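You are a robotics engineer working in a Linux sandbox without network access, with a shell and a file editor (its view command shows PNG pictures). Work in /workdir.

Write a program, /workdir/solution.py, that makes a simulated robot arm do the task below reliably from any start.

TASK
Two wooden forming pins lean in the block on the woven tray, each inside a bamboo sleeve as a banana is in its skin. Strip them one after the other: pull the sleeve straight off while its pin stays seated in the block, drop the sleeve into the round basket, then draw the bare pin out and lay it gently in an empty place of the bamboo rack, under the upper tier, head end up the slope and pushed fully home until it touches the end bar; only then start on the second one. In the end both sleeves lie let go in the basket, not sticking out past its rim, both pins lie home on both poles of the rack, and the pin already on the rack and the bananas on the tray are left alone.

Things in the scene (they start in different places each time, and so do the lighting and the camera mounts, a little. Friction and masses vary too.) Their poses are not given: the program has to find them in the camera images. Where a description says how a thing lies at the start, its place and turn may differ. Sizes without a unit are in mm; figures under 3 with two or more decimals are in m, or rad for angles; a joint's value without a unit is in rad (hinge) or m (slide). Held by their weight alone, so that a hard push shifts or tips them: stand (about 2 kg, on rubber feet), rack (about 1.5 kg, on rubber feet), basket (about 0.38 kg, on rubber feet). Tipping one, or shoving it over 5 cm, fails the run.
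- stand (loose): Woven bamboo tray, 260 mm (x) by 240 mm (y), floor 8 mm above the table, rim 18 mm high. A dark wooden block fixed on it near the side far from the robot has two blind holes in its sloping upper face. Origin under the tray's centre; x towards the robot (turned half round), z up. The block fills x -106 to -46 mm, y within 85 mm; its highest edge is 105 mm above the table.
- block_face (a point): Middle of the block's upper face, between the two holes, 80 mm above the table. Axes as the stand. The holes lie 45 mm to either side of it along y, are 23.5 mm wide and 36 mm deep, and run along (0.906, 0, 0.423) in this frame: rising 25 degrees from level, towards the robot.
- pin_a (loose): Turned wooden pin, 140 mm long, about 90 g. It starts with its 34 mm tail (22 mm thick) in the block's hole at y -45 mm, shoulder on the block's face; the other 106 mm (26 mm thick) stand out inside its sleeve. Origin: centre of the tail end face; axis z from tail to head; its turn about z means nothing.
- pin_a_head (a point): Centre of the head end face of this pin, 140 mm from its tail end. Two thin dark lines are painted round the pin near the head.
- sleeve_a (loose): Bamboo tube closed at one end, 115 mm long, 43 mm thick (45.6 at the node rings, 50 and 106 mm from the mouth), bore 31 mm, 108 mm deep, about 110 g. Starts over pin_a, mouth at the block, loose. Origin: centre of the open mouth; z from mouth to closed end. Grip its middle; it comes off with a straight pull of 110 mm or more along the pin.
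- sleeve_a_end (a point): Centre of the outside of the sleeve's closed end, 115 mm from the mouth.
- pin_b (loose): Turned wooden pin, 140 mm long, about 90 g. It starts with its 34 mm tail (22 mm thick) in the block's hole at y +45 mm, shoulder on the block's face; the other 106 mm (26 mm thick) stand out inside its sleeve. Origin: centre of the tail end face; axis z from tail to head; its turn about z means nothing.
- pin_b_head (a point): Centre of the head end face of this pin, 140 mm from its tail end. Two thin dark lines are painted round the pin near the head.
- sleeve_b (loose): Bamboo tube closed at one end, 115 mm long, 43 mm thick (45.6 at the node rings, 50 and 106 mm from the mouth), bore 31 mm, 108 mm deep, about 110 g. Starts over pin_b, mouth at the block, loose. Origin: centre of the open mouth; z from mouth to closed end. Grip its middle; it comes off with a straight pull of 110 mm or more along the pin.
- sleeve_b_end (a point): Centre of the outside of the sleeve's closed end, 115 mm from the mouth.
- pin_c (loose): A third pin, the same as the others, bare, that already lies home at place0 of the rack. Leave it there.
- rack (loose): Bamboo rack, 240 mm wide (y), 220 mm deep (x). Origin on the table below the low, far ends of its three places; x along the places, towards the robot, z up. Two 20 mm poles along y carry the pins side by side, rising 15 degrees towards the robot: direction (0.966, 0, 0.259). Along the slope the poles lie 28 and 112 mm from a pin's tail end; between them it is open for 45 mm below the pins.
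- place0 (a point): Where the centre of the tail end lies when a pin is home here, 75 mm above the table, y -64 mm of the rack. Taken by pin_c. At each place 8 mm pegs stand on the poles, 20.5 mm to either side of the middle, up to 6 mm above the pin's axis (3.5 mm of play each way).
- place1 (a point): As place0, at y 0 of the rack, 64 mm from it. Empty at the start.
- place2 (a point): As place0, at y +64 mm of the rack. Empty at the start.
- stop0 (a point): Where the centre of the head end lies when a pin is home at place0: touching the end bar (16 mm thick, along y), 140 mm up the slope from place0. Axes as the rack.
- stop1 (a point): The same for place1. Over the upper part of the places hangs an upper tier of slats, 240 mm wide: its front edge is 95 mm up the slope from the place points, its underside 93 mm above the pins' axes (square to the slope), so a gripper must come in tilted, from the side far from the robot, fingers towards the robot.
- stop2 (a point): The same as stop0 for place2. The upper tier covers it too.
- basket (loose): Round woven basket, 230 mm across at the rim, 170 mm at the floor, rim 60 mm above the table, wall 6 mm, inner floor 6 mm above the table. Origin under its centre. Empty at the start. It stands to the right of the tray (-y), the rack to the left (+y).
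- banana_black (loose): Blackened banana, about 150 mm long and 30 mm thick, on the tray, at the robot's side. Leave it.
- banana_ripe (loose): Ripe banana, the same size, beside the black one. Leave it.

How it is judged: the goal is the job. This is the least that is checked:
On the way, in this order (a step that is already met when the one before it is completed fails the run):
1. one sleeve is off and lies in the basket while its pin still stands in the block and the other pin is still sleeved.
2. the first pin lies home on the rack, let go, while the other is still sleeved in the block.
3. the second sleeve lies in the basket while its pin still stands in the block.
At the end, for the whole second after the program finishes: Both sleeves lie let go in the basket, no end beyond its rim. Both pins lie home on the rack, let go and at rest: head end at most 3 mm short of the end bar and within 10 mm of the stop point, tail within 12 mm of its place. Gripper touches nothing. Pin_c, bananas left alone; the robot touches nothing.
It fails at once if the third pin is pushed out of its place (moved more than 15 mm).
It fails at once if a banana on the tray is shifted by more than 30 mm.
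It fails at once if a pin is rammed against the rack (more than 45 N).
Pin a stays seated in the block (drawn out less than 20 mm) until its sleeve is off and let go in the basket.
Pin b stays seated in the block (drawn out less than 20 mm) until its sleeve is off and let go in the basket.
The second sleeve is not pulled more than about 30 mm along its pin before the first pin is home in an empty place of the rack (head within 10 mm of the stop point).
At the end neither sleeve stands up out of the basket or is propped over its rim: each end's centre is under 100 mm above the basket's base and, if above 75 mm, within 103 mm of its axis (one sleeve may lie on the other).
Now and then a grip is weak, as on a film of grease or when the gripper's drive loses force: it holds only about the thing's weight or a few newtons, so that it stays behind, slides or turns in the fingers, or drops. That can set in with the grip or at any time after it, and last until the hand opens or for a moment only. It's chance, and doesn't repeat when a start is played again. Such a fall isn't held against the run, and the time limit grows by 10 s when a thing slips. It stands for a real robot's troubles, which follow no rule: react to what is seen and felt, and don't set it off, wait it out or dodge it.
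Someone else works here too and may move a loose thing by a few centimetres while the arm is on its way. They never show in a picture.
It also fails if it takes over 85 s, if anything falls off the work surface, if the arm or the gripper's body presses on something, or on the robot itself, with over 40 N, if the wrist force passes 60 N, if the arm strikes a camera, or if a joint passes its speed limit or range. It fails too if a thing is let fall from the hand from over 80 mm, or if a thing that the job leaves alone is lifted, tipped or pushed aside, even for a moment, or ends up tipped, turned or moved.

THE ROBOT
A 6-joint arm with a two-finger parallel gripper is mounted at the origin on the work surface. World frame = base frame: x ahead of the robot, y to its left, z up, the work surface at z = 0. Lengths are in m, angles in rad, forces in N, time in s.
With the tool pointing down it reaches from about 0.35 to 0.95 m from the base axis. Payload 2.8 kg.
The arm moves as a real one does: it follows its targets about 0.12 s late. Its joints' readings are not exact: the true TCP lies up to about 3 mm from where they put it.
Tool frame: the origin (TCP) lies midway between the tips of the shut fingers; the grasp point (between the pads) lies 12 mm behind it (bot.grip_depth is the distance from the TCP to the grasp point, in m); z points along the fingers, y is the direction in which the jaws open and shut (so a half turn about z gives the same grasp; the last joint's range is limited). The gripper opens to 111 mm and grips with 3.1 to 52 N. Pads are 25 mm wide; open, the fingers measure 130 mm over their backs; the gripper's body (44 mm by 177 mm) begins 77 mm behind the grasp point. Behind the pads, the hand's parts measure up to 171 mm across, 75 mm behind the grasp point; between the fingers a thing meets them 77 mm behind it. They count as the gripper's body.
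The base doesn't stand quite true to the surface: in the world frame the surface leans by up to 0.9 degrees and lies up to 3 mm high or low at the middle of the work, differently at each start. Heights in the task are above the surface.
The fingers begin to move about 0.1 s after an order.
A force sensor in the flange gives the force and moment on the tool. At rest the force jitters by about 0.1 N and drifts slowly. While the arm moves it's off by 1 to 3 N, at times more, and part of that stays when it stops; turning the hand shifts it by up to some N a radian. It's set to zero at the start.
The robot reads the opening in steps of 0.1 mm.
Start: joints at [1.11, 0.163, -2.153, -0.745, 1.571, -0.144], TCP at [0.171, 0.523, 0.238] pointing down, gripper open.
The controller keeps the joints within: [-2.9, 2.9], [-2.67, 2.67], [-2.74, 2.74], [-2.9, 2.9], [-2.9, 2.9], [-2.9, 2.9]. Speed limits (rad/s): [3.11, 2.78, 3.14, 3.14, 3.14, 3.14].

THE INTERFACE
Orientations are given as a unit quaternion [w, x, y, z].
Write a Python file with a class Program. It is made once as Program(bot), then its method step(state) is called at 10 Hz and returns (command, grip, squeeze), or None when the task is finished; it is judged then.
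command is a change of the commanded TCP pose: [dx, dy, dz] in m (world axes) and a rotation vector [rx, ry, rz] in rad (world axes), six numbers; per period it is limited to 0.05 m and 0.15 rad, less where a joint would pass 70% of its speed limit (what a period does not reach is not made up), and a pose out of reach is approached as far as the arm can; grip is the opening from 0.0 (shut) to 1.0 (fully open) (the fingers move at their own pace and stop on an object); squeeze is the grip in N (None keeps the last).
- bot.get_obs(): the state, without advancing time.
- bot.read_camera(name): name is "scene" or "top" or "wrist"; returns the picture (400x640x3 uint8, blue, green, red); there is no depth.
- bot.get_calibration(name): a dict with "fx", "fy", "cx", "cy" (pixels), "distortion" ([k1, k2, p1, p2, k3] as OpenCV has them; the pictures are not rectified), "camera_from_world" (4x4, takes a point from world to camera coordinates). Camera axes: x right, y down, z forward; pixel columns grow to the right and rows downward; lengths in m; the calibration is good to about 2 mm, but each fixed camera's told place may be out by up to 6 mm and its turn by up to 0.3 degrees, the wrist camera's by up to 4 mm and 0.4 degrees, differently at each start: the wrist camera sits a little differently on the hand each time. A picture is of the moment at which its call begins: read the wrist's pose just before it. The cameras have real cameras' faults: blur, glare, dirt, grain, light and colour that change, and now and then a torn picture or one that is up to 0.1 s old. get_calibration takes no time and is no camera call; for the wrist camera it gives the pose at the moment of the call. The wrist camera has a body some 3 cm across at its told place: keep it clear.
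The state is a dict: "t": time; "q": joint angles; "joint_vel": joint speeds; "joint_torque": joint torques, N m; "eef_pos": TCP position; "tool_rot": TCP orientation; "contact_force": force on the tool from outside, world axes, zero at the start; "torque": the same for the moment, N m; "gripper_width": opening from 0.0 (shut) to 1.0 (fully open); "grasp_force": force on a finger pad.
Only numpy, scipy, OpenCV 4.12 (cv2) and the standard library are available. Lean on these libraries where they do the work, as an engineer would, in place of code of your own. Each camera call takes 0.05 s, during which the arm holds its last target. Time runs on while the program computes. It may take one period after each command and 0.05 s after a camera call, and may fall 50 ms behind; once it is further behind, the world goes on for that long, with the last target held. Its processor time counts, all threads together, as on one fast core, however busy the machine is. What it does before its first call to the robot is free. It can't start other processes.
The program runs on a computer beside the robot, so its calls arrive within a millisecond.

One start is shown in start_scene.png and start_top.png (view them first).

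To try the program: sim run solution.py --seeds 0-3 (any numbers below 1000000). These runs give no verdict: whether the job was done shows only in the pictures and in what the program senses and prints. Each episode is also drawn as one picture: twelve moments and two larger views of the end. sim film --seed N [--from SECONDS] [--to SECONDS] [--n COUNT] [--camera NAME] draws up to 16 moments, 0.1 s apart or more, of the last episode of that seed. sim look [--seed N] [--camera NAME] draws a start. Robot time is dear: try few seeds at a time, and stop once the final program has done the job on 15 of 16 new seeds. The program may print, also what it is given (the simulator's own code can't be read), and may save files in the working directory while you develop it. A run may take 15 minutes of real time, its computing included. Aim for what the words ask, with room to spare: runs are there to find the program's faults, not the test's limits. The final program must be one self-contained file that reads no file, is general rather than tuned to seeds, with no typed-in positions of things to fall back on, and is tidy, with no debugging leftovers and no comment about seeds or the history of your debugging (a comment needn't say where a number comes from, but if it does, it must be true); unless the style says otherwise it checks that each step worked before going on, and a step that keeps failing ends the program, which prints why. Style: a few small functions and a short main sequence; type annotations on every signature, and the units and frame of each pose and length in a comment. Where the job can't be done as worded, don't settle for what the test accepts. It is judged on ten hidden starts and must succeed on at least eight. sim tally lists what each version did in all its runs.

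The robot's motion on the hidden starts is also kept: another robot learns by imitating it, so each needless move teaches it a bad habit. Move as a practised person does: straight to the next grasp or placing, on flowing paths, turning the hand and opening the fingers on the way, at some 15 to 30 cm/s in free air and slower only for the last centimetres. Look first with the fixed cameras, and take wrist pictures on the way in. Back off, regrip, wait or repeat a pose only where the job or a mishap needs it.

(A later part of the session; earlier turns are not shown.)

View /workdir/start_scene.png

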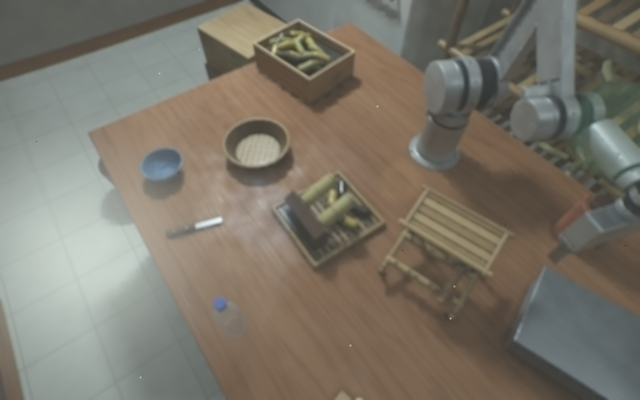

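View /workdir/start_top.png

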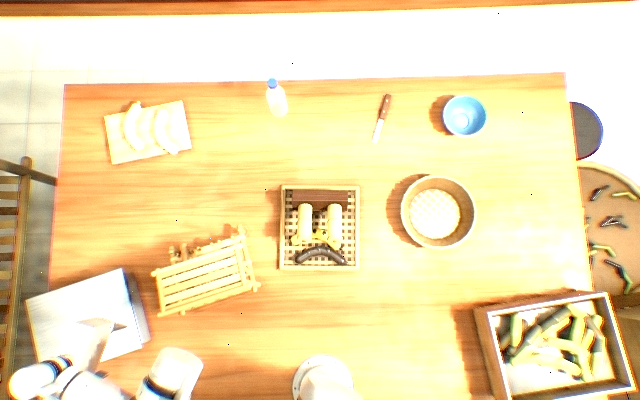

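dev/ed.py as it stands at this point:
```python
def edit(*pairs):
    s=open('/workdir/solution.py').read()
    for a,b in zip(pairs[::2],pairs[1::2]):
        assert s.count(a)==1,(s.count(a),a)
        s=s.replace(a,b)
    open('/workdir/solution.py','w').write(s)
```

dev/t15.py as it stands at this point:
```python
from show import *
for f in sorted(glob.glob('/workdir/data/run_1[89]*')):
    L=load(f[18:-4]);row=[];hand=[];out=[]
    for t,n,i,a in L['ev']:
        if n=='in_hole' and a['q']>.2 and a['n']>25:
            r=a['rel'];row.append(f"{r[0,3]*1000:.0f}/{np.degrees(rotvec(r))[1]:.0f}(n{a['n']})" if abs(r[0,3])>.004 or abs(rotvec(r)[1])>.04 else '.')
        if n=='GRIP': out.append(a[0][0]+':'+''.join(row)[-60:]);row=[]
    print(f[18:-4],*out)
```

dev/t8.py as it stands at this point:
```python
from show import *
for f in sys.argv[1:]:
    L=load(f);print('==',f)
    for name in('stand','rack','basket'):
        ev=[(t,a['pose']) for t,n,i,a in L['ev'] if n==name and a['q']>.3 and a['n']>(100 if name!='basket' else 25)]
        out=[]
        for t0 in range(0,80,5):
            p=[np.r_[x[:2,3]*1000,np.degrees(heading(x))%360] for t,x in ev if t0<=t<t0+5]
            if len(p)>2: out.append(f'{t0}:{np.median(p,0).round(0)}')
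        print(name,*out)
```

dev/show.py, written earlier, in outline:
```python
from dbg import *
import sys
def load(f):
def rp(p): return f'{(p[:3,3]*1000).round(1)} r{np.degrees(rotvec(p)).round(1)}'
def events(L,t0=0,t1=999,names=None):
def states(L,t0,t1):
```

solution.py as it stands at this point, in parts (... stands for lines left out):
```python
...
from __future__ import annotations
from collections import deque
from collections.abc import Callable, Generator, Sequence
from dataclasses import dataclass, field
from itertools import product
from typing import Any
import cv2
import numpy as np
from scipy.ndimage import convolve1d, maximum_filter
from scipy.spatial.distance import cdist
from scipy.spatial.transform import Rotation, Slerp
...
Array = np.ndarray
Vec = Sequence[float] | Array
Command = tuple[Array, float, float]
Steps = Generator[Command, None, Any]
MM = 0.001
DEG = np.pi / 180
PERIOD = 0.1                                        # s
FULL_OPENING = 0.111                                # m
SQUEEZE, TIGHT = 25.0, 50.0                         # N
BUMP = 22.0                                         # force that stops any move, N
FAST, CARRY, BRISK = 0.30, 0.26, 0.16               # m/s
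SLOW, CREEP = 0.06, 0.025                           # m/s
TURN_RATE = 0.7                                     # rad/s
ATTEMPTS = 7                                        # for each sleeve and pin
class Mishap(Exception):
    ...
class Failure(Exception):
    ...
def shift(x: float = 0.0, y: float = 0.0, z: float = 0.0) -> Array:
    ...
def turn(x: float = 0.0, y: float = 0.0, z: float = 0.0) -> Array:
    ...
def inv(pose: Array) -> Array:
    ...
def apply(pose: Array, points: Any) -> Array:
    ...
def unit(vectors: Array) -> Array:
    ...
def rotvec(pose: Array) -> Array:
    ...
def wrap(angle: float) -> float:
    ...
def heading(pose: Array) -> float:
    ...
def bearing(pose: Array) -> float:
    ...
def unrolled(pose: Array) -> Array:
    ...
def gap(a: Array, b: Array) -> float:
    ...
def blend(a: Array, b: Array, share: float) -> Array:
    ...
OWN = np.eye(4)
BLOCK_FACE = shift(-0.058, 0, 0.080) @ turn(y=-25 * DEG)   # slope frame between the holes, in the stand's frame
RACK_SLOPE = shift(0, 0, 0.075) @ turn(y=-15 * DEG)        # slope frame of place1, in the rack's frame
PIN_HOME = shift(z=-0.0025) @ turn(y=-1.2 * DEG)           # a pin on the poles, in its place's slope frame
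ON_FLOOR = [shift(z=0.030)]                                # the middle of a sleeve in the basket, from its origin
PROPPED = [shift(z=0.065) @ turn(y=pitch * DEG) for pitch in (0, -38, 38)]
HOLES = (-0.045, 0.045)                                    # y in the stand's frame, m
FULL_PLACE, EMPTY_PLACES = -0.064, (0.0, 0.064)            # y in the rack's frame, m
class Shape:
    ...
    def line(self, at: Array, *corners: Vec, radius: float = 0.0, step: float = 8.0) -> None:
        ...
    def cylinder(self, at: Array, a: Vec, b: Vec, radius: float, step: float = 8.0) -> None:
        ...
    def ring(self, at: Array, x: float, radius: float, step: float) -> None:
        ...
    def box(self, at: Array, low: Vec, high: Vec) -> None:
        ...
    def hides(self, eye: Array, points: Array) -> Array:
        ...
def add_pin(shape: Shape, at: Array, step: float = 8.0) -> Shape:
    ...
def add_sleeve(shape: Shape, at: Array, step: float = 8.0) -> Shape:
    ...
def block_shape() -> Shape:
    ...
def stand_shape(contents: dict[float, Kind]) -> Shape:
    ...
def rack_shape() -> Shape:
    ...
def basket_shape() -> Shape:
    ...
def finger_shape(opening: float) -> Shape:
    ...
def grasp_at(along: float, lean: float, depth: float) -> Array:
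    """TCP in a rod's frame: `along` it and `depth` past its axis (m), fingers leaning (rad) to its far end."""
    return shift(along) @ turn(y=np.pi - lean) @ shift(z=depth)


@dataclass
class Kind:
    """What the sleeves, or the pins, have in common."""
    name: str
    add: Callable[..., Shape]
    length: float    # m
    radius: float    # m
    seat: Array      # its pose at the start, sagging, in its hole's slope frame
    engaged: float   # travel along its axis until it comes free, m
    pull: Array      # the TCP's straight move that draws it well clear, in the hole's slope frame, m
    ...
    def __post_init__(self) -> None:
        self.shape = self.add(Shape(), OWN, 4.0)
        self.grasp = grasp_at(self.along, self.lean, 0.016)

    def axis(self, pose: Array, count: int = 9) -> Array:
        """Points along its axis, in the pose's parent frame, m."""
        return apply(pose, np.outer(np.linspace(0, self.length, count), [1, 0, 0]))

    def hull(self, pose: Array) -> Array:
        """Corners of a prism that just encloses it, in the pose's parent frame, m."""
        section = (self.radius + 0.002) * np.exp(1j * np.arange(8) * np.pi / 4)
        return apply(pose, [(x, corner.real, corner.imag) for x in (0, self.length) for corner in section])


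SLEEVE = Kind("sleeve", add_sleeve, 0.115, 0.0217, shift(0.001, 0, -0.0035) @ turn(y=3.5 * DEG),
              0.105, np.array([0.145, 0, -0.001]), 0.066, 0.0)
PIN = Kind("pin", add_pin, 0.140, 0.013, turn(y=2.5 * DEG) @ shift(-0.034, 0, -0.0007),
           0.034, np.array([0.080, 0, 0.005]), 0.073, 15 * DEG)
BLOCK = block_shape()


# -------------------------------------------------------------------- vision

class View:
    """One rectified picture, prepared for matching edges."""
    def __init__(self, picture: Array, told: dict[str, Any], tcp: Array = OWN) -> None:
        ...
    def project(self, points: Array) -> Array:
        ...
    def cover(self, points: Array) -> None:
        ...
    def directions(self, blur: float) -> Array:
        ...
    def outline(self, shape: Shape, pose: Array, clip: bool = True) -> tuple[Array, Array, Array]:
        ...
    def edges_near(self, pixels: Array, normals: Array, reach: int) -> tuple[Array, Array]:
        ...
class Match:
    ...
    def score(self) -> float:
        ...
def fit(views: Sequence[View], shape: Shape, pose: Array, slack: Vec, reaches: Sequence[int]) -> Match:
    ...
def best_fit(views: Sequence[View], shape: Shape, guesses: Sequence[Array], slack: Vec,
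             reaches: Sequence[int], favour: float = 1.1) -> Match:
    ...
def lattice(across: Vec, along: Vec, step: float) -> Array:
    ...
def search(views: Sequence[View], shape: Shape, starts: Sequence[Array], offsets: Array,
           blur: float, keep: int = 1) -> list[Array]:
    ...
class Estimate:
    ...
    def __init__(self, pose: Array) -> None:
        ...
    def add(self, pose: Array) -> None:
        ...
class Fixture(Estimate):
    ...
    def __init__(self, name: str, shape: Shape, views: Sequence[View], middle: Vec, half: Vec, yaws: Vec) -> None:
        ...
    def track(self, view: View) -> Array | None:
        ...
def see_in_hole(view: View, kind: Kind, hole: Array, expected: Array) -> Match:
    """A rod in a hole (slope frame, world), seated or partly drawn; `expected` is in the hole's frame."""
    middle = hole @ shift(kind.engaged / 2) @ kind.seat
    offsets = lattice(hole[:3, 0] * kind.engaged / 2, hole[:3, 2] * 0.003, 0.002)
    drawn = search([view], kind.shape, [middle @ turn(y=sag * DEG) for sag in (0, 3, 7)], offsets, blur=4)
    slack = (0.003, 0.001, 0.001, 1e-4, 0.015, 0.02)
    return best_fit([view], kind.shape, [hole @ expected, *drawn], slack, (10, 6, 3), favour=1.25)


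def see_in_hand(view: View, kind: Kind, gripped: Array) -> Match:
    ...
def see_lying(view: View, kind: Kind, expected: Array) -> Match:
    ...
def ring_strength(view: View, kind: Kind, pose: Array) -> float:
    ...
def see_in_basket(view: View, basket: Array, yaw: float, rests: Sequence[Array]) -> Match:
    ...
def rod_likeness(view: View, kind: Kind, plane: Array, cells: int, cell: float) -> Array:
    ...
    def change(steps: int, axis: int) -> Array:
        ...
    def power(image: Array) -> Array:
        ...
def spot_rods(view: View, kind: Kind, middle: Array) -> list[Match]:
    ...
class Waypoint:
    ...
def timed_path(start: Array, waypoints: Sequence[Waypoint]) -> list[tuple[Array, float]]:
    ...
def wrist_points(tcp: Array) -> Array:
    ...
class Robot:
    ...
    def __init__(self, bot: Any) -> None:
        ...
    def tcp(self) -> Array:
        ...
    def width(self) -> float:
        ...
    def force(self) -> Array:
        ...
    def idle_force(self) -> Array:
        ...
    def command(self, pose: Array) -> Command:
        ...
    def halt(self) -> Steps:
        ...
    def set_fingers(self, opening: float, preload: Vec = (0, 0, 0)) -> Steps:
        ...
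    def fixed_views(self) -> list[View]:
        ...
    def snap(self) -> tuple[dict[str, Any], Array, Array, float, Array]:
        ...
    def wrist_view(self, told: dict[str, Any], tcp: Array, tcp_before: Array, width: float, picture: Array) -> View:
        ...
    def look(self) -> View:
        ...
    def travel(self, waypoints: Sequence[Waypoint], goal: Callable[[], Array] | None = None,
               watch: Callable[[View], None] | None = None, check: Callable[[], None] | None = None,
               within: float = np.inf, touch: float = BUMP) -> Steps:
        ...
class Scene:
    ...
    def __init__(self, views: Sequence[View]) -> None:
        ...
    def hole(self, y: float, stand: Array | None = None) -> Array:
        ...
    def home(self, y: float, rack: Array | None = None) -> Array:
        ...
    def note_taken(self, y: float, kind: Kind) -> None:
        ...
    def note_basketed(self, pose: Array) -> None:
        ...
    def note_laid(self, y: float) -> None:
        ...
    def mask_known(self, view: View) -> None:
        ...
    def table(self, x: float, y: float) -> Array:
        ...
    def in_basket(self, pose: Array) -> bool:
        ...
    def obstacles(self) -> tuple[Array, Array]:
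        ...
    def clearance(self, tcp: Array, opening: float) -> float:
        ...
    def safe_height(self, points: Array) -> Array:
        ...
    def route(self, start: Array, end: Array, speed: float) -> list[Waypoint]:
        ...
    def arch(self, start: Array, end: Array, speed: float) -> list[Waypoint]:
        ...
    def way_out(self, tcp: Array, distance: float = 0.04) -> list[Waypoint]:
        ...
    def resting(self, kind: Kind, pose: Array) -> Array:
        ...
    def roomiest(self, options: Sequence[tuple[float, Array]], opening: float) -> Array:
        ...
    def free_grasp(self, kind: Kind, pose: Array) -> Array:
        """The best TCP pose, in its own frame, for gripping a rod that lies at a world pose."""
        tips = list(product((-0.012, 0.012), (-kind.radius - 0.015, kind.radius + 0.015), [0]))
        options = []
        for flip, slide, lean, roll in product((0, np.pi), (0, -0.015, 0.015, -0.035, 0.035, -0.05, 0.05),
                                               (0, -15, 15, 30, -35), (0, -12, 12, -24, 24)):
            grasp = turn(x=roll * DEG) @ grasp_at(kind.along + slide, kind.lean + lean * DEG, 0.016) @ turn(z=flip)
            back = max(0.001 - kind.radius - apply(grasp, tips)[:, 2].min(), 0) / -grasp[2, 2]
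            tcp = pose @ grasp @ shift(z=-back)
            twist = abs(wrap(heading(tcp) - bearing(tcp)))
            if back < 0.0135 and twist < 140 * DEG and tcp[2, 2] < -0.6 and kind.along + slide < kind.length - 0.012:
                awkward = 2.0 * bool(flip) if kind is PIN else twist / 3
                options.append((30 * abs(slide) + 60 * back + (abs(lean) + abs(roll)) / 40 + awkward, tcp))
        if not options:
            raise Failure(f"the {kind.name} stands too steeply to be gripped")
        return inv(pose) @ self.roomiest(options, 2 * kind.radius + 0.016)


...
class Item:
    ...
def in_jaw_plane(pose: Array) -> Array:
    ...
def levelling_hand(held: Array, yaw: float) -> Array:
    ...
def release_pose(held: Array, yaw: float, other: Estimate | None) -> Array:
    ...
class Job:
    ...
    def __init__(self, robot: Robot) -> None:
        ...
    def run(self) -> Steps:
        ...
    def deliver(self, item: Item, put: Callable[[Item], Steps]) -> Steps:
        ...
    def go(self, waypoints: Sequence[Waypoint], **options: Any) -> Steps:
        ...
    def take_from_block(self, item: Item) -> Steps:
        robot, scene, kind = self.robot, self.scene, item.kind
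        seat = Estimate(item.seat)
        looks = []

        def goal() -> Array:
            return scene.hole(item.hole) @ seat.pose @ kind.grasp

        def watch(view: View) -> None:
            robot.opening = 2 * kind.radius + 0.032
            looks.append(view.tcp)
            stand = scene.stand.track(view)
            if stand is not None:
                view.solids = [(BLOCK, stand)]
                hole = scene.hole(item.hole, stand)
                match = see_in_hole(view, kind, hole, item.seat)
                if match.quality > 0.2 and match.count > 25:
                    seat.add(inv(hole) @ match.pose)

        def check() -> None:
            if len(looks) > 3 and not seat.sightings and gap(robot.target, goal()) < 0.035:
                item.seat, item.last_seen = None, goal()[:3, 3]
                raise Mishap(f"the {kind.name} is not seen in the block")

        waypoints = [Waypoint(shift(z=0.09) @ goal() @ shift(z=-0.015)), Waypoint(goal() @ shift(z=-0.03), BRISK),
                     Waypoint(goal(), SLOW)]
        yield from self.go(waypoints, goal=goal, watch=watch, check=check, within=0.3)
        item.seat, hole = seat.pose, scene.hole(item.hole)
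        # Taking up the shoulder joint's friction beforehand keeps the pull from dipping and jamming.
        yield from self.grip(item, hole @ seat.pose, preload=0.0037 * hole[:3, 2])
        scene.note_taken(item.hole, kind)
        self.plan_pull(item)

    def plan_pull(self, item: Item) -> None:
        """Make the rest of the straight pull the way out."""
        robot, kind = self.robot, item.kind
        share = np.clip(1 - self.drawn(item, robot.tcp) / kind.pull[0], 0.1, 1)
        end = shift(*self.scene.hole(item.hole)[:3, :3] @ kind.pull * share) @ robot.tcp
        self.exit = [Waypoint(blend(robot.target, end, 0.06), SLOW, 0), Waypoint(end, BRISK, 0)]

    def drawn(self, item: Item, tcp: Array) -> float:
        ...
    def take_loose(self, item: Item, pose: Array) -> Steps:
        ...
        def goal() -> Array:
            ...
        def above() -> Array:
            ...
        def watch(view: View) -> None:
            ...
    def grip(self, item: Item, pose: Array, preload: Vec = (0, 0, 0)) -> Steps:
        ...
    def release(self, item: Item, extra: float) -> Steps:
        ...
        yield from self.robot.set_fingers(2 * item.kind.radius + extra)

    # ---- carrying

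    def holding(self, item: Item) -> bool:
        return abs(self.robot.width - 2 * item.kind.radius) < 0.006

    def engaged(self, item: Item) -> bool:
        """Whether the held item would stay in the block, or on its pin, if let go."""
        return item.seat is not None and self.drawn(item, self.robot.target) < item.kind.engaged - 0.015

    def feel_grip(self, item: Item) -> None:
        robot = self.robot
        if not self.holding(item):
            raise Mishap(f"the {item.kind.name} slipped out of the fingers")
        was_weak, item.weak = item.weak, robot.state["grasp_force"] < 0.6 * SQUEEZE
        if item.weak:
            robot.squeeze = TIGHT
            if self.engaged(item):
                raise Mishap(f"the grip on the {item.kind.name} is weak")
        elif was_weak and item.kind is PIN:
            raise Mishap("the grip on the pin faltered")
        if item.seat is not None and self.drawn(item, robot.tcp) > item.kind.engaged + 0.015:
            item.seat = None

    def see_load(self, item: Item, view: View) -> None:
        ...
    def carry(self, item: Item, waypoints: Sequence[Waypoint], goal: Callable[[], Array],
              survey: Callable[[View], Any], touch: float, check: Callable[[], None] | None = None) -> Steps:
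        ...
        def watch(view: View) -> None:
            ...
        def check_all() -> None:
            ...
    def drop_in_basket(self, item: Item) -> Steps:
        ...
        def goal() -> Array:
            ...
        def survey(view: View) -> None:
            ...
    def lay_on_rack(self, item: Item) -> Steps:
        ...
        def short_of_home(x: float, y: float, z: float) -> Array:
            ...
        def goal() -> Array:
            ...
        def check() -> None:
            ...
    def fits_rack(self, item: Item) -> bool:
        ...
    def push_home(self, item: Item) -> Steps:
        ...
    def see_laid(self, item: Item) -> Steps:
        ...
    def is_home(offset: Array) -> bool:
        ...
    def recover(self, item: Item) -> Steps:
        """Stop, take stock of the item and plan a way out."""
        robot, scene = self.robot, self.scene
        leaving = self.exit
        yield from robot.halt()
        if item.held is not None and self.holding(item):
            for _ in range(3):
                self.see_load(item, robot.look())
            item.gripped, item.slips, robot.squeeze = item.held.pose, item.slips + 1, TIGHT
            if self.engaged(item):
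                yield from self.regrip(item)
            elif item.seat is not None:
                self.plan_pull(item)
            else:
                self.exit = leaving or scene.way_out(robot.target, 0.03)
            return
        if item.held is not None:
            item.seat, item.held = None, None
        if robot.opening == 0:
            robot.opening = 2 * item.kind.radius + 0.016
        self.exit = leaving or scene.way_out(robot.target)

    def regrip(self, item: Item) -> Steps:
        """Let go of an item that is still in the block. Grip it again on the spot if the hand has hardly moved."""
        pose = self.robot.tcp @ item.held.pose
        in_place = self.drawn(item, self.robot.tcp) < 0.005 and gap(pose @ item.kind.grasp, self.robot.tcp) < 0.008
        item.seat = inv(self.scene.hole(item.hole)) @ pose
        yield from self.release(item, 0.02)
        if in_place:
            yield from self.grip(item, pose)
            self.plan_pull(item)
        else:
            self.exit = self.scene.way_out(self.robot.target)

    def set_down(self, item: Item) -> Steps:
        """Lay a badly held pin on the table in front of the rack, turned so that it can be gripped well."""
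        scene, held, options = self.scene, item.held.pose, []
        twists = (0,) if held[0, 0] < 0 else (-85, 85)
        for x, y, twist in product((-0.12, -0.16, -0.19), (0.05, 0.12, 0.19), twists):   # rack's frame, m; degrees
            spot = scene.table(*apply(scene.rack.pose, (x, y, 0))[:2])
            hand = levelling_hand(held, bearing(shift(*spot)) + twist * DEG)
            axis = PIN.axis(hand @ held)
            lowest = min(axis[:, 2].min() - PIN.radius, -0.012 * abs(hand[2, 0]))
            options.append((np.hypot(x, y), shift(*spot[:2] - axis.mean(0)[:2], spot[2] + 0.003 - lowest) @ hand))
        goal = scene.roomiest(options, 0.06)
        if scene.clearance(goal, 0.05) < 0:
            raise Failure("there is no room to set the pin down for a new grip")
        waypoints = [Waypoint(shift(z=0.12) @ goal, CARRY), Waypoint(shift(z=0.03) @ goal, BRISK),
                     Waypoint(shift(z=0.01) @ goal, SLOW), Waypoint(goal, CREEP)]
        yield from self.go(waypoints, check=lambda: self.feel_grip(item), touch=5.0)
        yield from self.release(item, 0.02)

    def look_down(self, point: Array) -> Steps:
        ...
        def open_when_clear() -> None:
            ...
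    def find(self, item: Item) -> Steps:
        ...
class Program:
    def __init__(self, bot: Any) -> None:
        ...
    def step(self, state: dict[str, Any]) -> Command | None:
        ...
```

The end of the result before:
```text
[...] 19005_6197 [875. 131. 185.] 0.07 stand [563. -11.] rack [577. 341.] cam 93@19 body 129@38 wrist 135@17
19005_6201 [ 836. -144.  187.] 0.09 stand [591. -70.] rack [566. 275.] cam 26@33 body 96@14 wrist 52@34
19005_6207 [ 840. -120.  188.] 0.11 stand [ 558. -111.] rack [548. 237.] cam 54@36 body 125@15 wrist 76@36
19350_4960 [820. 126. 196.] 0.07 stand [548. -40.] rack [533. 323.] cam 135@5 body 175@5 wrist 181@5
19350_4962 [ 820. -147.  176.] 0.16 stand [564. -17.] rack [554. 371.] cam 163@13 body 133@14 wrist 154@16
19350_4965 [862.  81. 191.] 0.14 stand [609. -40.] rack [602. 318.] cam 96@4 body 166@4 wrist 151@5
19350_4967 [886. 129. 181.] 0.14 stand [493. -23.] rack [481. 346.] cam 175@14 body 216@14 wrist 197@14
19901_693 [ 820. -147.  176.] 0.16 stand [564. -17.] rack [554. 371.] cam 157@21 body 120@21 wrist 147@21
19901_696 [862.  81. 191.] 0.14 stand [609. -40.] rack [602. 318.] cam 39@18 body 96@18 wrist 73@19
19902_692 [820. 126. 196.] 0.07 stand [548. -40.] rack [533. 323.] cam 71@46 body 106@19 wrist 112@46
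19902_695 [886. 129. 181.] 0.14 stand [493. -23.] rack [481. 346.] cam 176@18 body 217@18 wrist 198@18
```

```bash
cd /workdir/dev && cat > e28.py <<'E'
from ed import edit
edit(
'''    pull: Array      # the TCP's''','''    steady: float    # travel up to which it hardly tips if let go, m
    play: float      # across its axis, m
    pull: Array      # the TCP's''',
'''SLEEVE = Kind("sleeve", add_sleeve, 0.115, 0.0217, shift(0.001, 0, -0.0035) @ turn(y=3.5 * DEG),
              0.105, np.array([0.145, 0, -0.001]), 0.066, 0.0)
PIN = Kind("pin", add_pin, 0.140, 0.013, turn(y=2.5 * DEG) @ shift(-0.034, 0, -0.0007),
           0.034, np.array([0.080, 0, 0.005]), 0.073, 15 * DEG)
''','''SLEEVE = Kind("sleeve", add_sleeve, length=0.115, radius=0.0217, seat=shift(0.001, 0, -0.0035) @ turn(y=3.5 * DEG),
              engaged=0.105, steady=0.035, play=0.006, pull=np.array([0.145, 0, -0.001]), along=0.066, lean=0.0)
PIN = Kind("pin", add_pin, length=0.140, radius=0.013, seat=turn(y=2.5 * DEG) @ shift(-0.034, 0, -0.0007),
           engaged=0.034, steady=0.019, play=0.0016, pull=np.array([0.080, 0, 0.005]), along=0.073, lean=15 * DEG)
''',
'''    def hull(self''','''    def left_at(self, drawn: float) -> Array:
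        """Its pose in the hole's slope frame when left partly drawn (m): it tips as far as its play allows."""
        tip = np.arctan(self.play / (self.engaged - drawn)) - np.arctan(self.play / self.engaged)
        return self.seat @ shift(self.engaged) @ turn(y=tip) @ shift(drawn - self.engaged)

    def hull(self''',
'''    middle = hole @ shift(kind.engaged / 2) @ kind.seat
    offsets = lattice(hole[:3, 0] * kind.engaged / 2, hole[:3, 2] * 0.003, 0.002)
    drawn = search([view], kind.shape, [middle @ turn(y=sag * DEG) for sag in (0, 3, 7)], offsets, blur=4)
''','''    starts = [hole @ kind.left_at(drawn) for drawn in np.arange(0, kind.engaged - 0.008, 0.006)]
    drawn = search([view], kind.shape, starts, lattice(hole[:3, 0] * 0.002, hole[:3, 2] * 0.002, 0.002), blur=4)
''',
'''            if stand is not None:
                view.solids = [(BLOCK, stand)]''','''            if stand is not None and seat.sightings < 6:   # later pictures show too little of it
                view.solids = [(BLOCK, stand)]''',
'''        waypoints = [Waypoint(shift(z=0.09) @ goal() @ shift(z=-0.015)), Waypoint(goal() @ shift(z=-0.03), BRISK),
                     Waypoint(goal(), SLOW)]
''','''        waypoints = [Waypoint(shift(z=0.10) @ goal()), Waypoint(shift(z=0.03) @ goal(), BRISK), Waypoint(goal(), SLOW)]
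''',
'''        scene.note_taken(item.hole, kind)
        self.plan_pull(item)
''','''        scene.note_taken(item.hole, kind)
        drawn = self.drawn(item, robot.tcp)
        if drawn > kind.steady:   # it has tipped, and would jam unless set straight
            yield from robot.travel([Waypoint(hole @ shift(drawn) @ kind.seat @ inv(item.held.pose), CREEP)])
        self.plan_pull(item)
''',
"share = np.clip(1 - self.drawn(item, robot.tcp) / kind.pull[0], 0.1, 1)","share = np.clip(1 - (self.drawn(item, robot.tcp) - kind.steady) / kind.pull[0], 0.1, 1)",
'''    def engaged(self, item: Item) -> bool:
        """Whether the held item would stay in the block, or on its pin, if let go."""
        return item.seat is not None and self.drawn(item, self.robot.target) < item.kind.engaged - 0.015
''','''    def may_let_go(self, item: Item) -> bool:
        """Whether the held item would stay as it is in the block, or on its pin."""
        return item.seat is not None and self.drawn(item, self.robot.target) < item.kind.steady
''',
'''            if self.engaged(item):
                raise''','''            if self.may_let_go(item):
                raise''',
'''            if self.engaged(item):
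                yield''','''            if self.may_let_go(item):
                yield''',
'''Grip it again on the spot if the hand has hardly moved."""''','''Grip it again on the spot unless it has slid in the fingers."""''',
"in_place = self.drawn(item, self.robot.tcp) < 0.005 and gap(pose @ item.kind.grasp, self.robot.tcp) < 0.008","in_place = gap(pose @ item.kind.grasp, self.robot.tcp) < 0.012",
'''        for x, y, twist in product((-0.12, -0.16, -0.19), (0.05, 0.12, 0.19), twists):   # rack's frame, m; degrees
            spot = scene.table(*apply(scene.rack.pose, (x, y, 0))[:2])
            hand = levelling_hand(held, bearing(shift(*spot)) + twist * DEG)
            axis = PIN.axis(hand @ held)
            lowest = min(axis[:, 2].min() - PIN.radius, -0.012 * abs(hand[2, 0]))
            options.append((np.hypot(x, y), shift(*spot[:2] - axis.mean(0)[:2], spot[2] + 0.003 - lowest) @ hand))
''','''        for y, tilt, twist in product((0.03, 0.12), (0, 12, 24), twists):   # rack's frame, m; degrees
            spot = scene.table(*apply(scene.rack.pose, (-0.125, y, 0))[:2])
            hand = turn(z=bearing(shift(*spot))) @ turn(y=tilt * DEG) @ levelling_hand(held, twist * DEG)
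            axis = PIN.axis(hand @ held)
            lowest = min(axis[:, 2].min() - PIN.radius, apply(hand, PIN.fingertips)[:, 2].min())
            tcp = shift(*spot[:2] - axis.mean(0)[:2], spot[2] + 0.003 - lowest) @ hand
            options.append((10 * y + tilt / 40, tcp))
''',
'''        self.grasp = grasp_at(self.along, self.lean, 0.016)
''','''        self.grasp = grasp_at(self.along, self.lean, 0.016)
        # corners of the fingertips when they are open round it, tool frame, m
        self.fingertips = list(product((-0.012, 0.012), (-self.radius - 0.015, self.radius + 0.015), [0]))
''',
'''        tips = list(product((-0.012, 0.012), (-kind.radius - 0.015, kind.radius + 0.015), [0]))
''','',
"apply(grasp, tips)","apply(grasp, kind.fingertips)",
)
E
python3 e28.py; cd ..; (cat solution.py dev/wrap.py; echo "RANGES={0:(.2,.45),1:(.05,.3),2:(.5,.9),3:(.4,3)}"; cat dev/weak.py) > dev/runi.py; sim run dev/runi.py --seeds 14,22,24,25; sim tally | tail -2; cd dev; sed -i "s#run_1\[89\]\*#run_20*#" t15.py; sed -i "s#run_1\[6-9\]\*#run_20*#" t16.py; python3 t15.py; python3 t16.py
```

```text
seed 14: ran (47.61 s, 0.66 s of it while the program computed)
  peaks (forces smoothed over 0.04 s; joint_speed as a share of its limit): {'wrist_N': 11.64, 'joint_speed': 0.4}
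  printed:
    log 20417_5754
    WEAK sleeve at 5.9 (+0.4)
    6.0 s: the grip on the sleeve is weak
    17.6 s: the grip on the pin is weak
    WEAK pin at 19.3 (+0.2)
    19.5 s: the grip on the pin is weak
    WEAK sleeve at 31.9 (+0.8)
    WEAK pin at 42.8 (+2.9)
    late [(0.0, 0.91), (6.4, 0.25), (18.0, 0.25), (19.9, 0.25)]
    t 46.3 weak [6.0, 6.1, 17.6, 17.7, 19.5, 19.6, 32.0, 32.2, 43.0, 43.1] laid [[-0.4, 0.4, 0.3], [0.0, -0.6, 0.3]]
seed 22: ran (53.01 s, 0.76 s of it while the program computed)
  peaks (forces smoothed over 0.04 s; joint_speed as a share of its limit): {'wrist_N': 15.63, 'joint_speed': 0.38}
  printed:
    log 20417_5745
    5.7 s: the grip on the sleeve is weak
    WEAK sleeve at 7.7 (+0.4)
    7.8 s: the grip on the sleeve is weak
    9.7 s: the sleeve has shifted in the fingers
    WEAK pin at 23.9 (+0.2)
    24.0 s: the grip on the pin is weak
    WEAK sleeve at 36.8 (+0.6)
    WEAK pin at 45.9 (+0.8)
    late [(0.0, 0.9), (2.9, 0.21), (6.1, 0.25), (8.2, 0.25), (10.1, 0.25), (24.4, 0.25)]
    t 51.7 weak [5.7, 5.8, 7.8, 7.9, 24.0, 24.1, 36.9, 37.1, 46.0, 46.1] laid [[-1.0, 0.7, -0.3], [0.4, -0.4, 0.2]]
seed 24: ran (43.32 s, 0.87 s of it while the program computed)
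  peaks (forces smoothed over 0.04 s; joint_speed as a share of its limit): {'wrist_N': 15.18, 'joint_speed': 0.42}; upsets: ['basket was moved 35 mm at 10.1 s']
  printed:
    log 20417_5747
    WEAK sleeve at 6.0 (+0.2)
    6.2 s: the grip on the sleeve is weak
    WEAK pin at 17.5 (+0.3)
    WEAK sleeve at 28.0 (+0.8)
    WEAK pin at 37.4 (+1.8)
    late [(0.0, 1.12), (6.6, 0.25)]
    t 42.0 weak [6.2, 6.3, 17.6, 17.8, 28.1, 28.3, 37.5, 37.7] laid [[-0.7, -0.2, -0.2], [0.4, -0.4, -0.5]]
seed 25: ran (46.68 s, 0.63 s of it while the program computed)
  peaks (forces smoothed over 0.04 s; joint_speed as a share of its limit): {'wrist_N': 11.49, 'joint_speed': 0.39}
  printed:
    log 20417_5750
    WEAK sleeve at 5.9 (+0.3)
    6.0 s: the grip on the sleeve is weak
    WEAK pin at 17.8 (+0.1)
    17.9 s: the grip on the pin is weak
    WEAK sleeve at 30.5 (+0.9)
    WEAK pin at 39.9 (+1.3)
    late [(0.0, 0.81), (6.5, 0.25), (18.3, 0.25), (22.8, 0.18)]
    t 45.4 weak [6.0, 6.2, 17.9, 18.0, 30.6, 30.8, 40.0, 40.1] laid [[0.1, -0.5, -0.3], [0.1, -0.2, -0.4]]
seed 14 drawn, picture: /workdir/pics/film_50_14.png
seed 22 drawn, picture: /workdir/pics/film_50_22.png
seed 24 drawn, picture: /workdir/pics/film_50_24.png
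seed 25 drawn, picture: /workdir/pics/film_50_25.png
4 run
version 12, dev/runi.py: 4 runs, on seeds 14,22,24-25; peak wrist force 16 N, highest fall 7 mm, largest shift of a thing to be left alone 7 mm
The program as it stands hasn't run.
20417_5745 s:...... s: s: s:...... p:...... p: s:...... p:......
20417_5747 s:48/3(n129)..... s: p:...... s:...... p:......
20417_5750 s:30/1(n126)..... s: p:...... p: s:...... p:......
20417_5754 s:...... s: p:...... p: p: s:...... p:......
20417_5745 [ 820. -147.  176.] 0.16 stand [564. -17.] rack [554. 371.] cam 96@45 body 101@45 wrist 90@45
20417_5747 [862.  81. 191.] 0.14 stand [609. -40.] rack [602. 318.] cam 47@17 body 97@17 wrist 74@17
20417_5750 [881. 101. 185.] 0.14 stand [595. -23.] rack [571. 345.] cam 68@18 body 121@17 wrist 91@17
20417_5754 [831. 105. 181.] 0.13 stand [609.   4.] rack [571. 376.] cam 10@18 body 68@18 wrist 49@17
```

```bash
cd /workdir/dev && python3 t8.py 20417_5745 20417_5747 20417_5750 20417_5754; python3 show.py e 20417_5745 5 15 | grep -v stand; python3 - <<'E'
from show import *
for f in '20417_5745 20417_5747'.split():
    L=load(f);F=np.array([s['contact_force'] for s in L['st']]);i=np.argmax(np.linalg.norm(F,axis=1));t=L['st'][i]['t'];states(L,t-.6,t+.5);events(L,t-1,t+1)
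E
```

View /workdir/pics/film_50_22.png

```text
== 20417_5745
stand 0:[568. -15. 183.] 10:[568. -15. 183.] 20:[567. -14. 183.] 30:[561. -16. 184.] 40:[561. -15. 184.]
rack 25:[554. 372. 202.] 30:[554. 372. 202.] 45:[554. 371. 202.]
basket 15:[ 401. -396.  359.]
== 20417_5747
stand 0:[613. -43. 180.] 10:[612. -43. 181.] 15:[612. -43. 180.] 20:[612. -44. 180.] 25:[612. -44. 180.] 30:[612. -43. 180.]
rack 15:[606. 322. 192.] 20:[605. 322. 192.] 35:[605. 322. 192.]
basket 10:[ 552. -354.  358.] 25:[ 551. -357.    1.]
== 20417_5750
stand 0:[603. -19. 178.] 15:[603. -19. 178.] 25:[603. -19. 178.] 35:[603. -19. 178.]
rack 20:[575. 352. 201.] 40:[575. 352. 201.]
basket 10:[ 535. -404.    1.] 30:[ 535. -404.    1.]
== 20417_5754
stand 0:[612.   2. 178.] 10:[612.   2. 179.] 15:[612.   2. 178.] 25:[611.   1. 178.] 35:[612.   2. 178.]
rack 20:[576. 374. 192.] 25:[575. 374. 192.] 40:[575. 375. 192.]
basket 10:[ 639. -330.  358.] 30:[ 638. -330.    1.]
5.56 DROP_IN_BASKET sleeve
5.71 in_hand #12 q0.57 n49 [1.1 0.2 0.6] r[0.  0.5 0. ]
5.71 RECOVER sleeve
6.11 in_hand #13 q0.53 n53 [1.1 0.2 0.7] r[-0.   0.5  0. ]
6.11 in_hand #14 q0.52 n53 [1.1 0.1 0.5] r[-0.   0.5  0. ]
6.11 in_hand #15 q0.53 n53 [1.1 0.2 0.7] r[-0.   0.5  0. ]
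6.11 RELEASE sleeve
6.66 GRIP sleeve
7.16 DROP_IN_BASKET sleeve
7.31 in_hand #16 q0.55 n48 [2.5 0.4 4.7] r[-0.   1.8 -0. ]
7.56 in_hand #17 q0.53 n49 [2.6 0.3 4.5] r[-0.   1.6  0. ]
7.81 in_hand #18 q0.36 n70 [2.4 0.3 4.4] r[-0.   1.6  0. ]
7.81 RECOVER sleeve
8.21 in_hand #19 q0.28 n69 [ 0.5 -0.1  2.8] r[-0.   1.4  0. ]
8.21 in_hand #20 q0.35 n70 [2.7 0.2 4.3] r[-0.   1.2 -0. ]
8.21 in_hand #21 q0.29 n69 [2.1 0.  3.2] r[-0.   0.7  0.1]
8.21 RELEASE sleeve
8.76 GRIP sleeve
9.26 DROP_IN_BASKET sleeve
9.41 in_hand #22 q0.40 n102 [37.5  0.   4.2] r[-0.   2.2 -0. ]
9.66 in_hand #23 q0.41 n102 [37.4  0.1  4.1] r[-0.   2.4 -0. ]
9.66 RECOVER sleeve
10.06 in_hand #24 q0.36 n103 [37.9 -0.1  3.7] r[-0.   2.3 -0.1]
10.06 in_hand #25 q0.37 n103 [37.7 -0.1  3.8] r[-0.   2.3 -0.1]
10.06 in_hand #26 q0.37 n103 [37.9 -0.1  3.6] r[-0.   2.3 -0.1]
10.06 RELEASE sleeve
10.61 TAKE_FROM_BLOCK sleeve
10.76 in_hole #27 q0.43 n117 [ 0.   0.4 -1.2] r[ 0.   0.4 -0.3]
11.01 in_hole #28 q0.41 n116 [ 0.4  0.4 -1.3] r[-0.   0.5 -0.1]
11.26 in_hole #29 q0.43 n117 [-0.   0.1 -1.3] r[ 0.   0.4 -0.2]
11.51 in_hole #30 q0.48 n126 [ 0.1  0.  -1.8] r[ 0.   0.4 -0.1]
11.76 in_hole #31 q0.49 n140 [ 0.6  0.1 -2. ] r[-0.   0.1 -0.2]
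12.01 in_hole #32 q0.47 n140 [ 0.1  0.1 -0.1] r[0.  0.4 0. ]
12.96 GRIP sleeve
13.56 DROP_IN_BASKET sleeve
13.71 in_hand #36 q0.54 n48 [ 1.2  0.3 -1. ] r[-0.   0.7  0. ]
13.96 in_hand #37 q0.54 n49 [ 1.3  0.2 -1.1] r[-0.   0.6  0. ]
14.21 in_hand #38 q0.34 n64 [10.5  0.1 -1.5] r[0.  0.3 0.1]
14.46 in_hand #39 q0.30 n68 [ 1.   0.3 -0.5] r[-0.   0.7  0. ]
14.71 in_hand #40 q0.30 n68 [ 1.1  0.2 -0.7] r[-0.   0.6  0. ]
14.96 in_hand #41 q0.29 n66 [-2.8  0.2 -1. ] r[-0.  -0.1  0. ]
25.26 [567.7  31.   89.3] [-0.3 -0.3 -0.7] F [-1.6  2.2  1.7] w26.6 g1.1 cpu0
25.36 [567.7  30.9  89.3] [-0.3 -0.1 -0.7] F [-1.4  1.1  2.1] w25.5 g25.0 cpu0
25.46 [567.7  30.9  89.3] [-1.3 -0.2 -0.2] F [-1.3  1.3  1.9] w25.5 g25.0 cpu18
25.61 [567.6  30.9  89.2] [-4.7 -0.3  1.9] F [1.1 1.1 1.8] w25.5 g25.0 cpu105
25.71 [567.2  30.9  88.5] [-11.3  -0.7   6.5] F [8.1 0.8 4.7] w25.5 g25.0 cpu12
25.86 [564.6  31.1  88.3] [-19.2  -1.3  12.5] F [15.2  2.8  2.7] w25.5 g25.0 cpu100
25.96 [556.6  31.3  89.9] [-24.1  -2.1  18.2] F [5.3 1.2 3.7] w25.5 g25.0 cpu9
26.11 [542.7  30.6  97.3] [-23.   -1.7  19.7] F [-0.3  3.2 -0.1] w25.5 g25.0 cpu108
26.21 [531.5  30.1 103.1] [-21.4  -0.5  26.1] F [0.4 1.4 0.2] w25.5 g25.0 cpu13
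26.36 [519.2  29.7 116.9] [-13.8   2.7  27.4] F [-0.9  2.3  0. ] w25.5 g25.0 cpu41
24.96 GRIP pin
25.46 LAY_ON_RACK pin
25.61 in_hand #72 q0.20 n20 [-28.2   0.3   7.7] r[-0.   0.1 -0. ]
25.86 in_hand #73 q0.17 n20 [-28.4   0.2   6.9] r[0.  0.1 0. ]
26.11 in_hand #74 q0.18 n28 [ 9.5 -0.6  0.1] r[0.  0.7 0.1]
26.36 in_hand #75 q0.31 n63 [ 3.  -0.8  2.8] r[0.  1.2 0.2]
26.61 in_hand #76 q0.38 n63 [ 2.8 -0.4  3.4] r[0.  1.2 0.1]
26.86 in_hand #77 q0.40 n65 [ 3.6 -0.5  4. ] r[0.  1.9 0.1]
7.52 [592.    0.3  94.7] [-0.4  0.  -0.9] F [-0.3  1.   4.3] w43.1 g25.0 cpu0
7.62 [592.    0.2  94.7] [-1.1  0.  -0.5] F [-0.3  1.   4.6] w43.1 g25.0 cpu22
7.77 [592.    0.2  94.7] [-3.8 -0.   0.7] F [0.6 1.  4.6] w43.1 g25.0 cpu36
7.87 [591.4   0.3  94.2] [-9.1 -0.2  3.9] F [5.9 1.  5.7] w43.1 g25.0 cpu10
8.02 [589.4   0.4  93.2] [-16.4  -0.4   9.1] F [11.6  0.1 12.3] w43.1 g25.0 cpu43
8.12 [584.2   0.2  94.7] [-23.7  -0.3  13.3] F [11.8  1.4 11.7] w43.1 g25.0 cpu10
8.27 [572.5   0.4  99.8] [-25.9  -0.6  14.5] F [7.4 0.4 5.9] w43.1 g25.0 cpu35
8.37 [561.8   0.3 103.1] [-29.8  -0.7  17.8] F [7.8 1.3 5.7] w43.1 g25.0 cpu8
8.52 [544.9   0.4 111.6] [-27.5  -0.9  16. ] F [3.5 2.2 0.5] w43.1 g25.0 cpu40
7.12 GRIP sleeve
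7.62 DROP_IN_BASKET sleeve
7.77 in_hand #17 q0.40 n88 [10.7 -0.7  2.6] r[-0.  -0.3  0.1]
8.02 in_hand #18 q0.52 n88 [10.1 -0.7  1.9] r[-0.  -1.   0.1]
8.27 in_hand #19 q0.44 n82 [ 8.  -0.9 -0.5] r[ 0.  -1.6  0. ]
8.52 in_hand #20 q0.39 n83 [ 8.7 -0.7  1.2] r[-0.  -0.3  0. ]
8.77 in_hand #21 q0.42 n83 [ 8.3 -1.   0.4] r[-0.  -1.4  0.2]
9.02 in_hand #22 q0.36 n88 [10.1 -0.6  2.8] r[ 0. -1. -0.]
```

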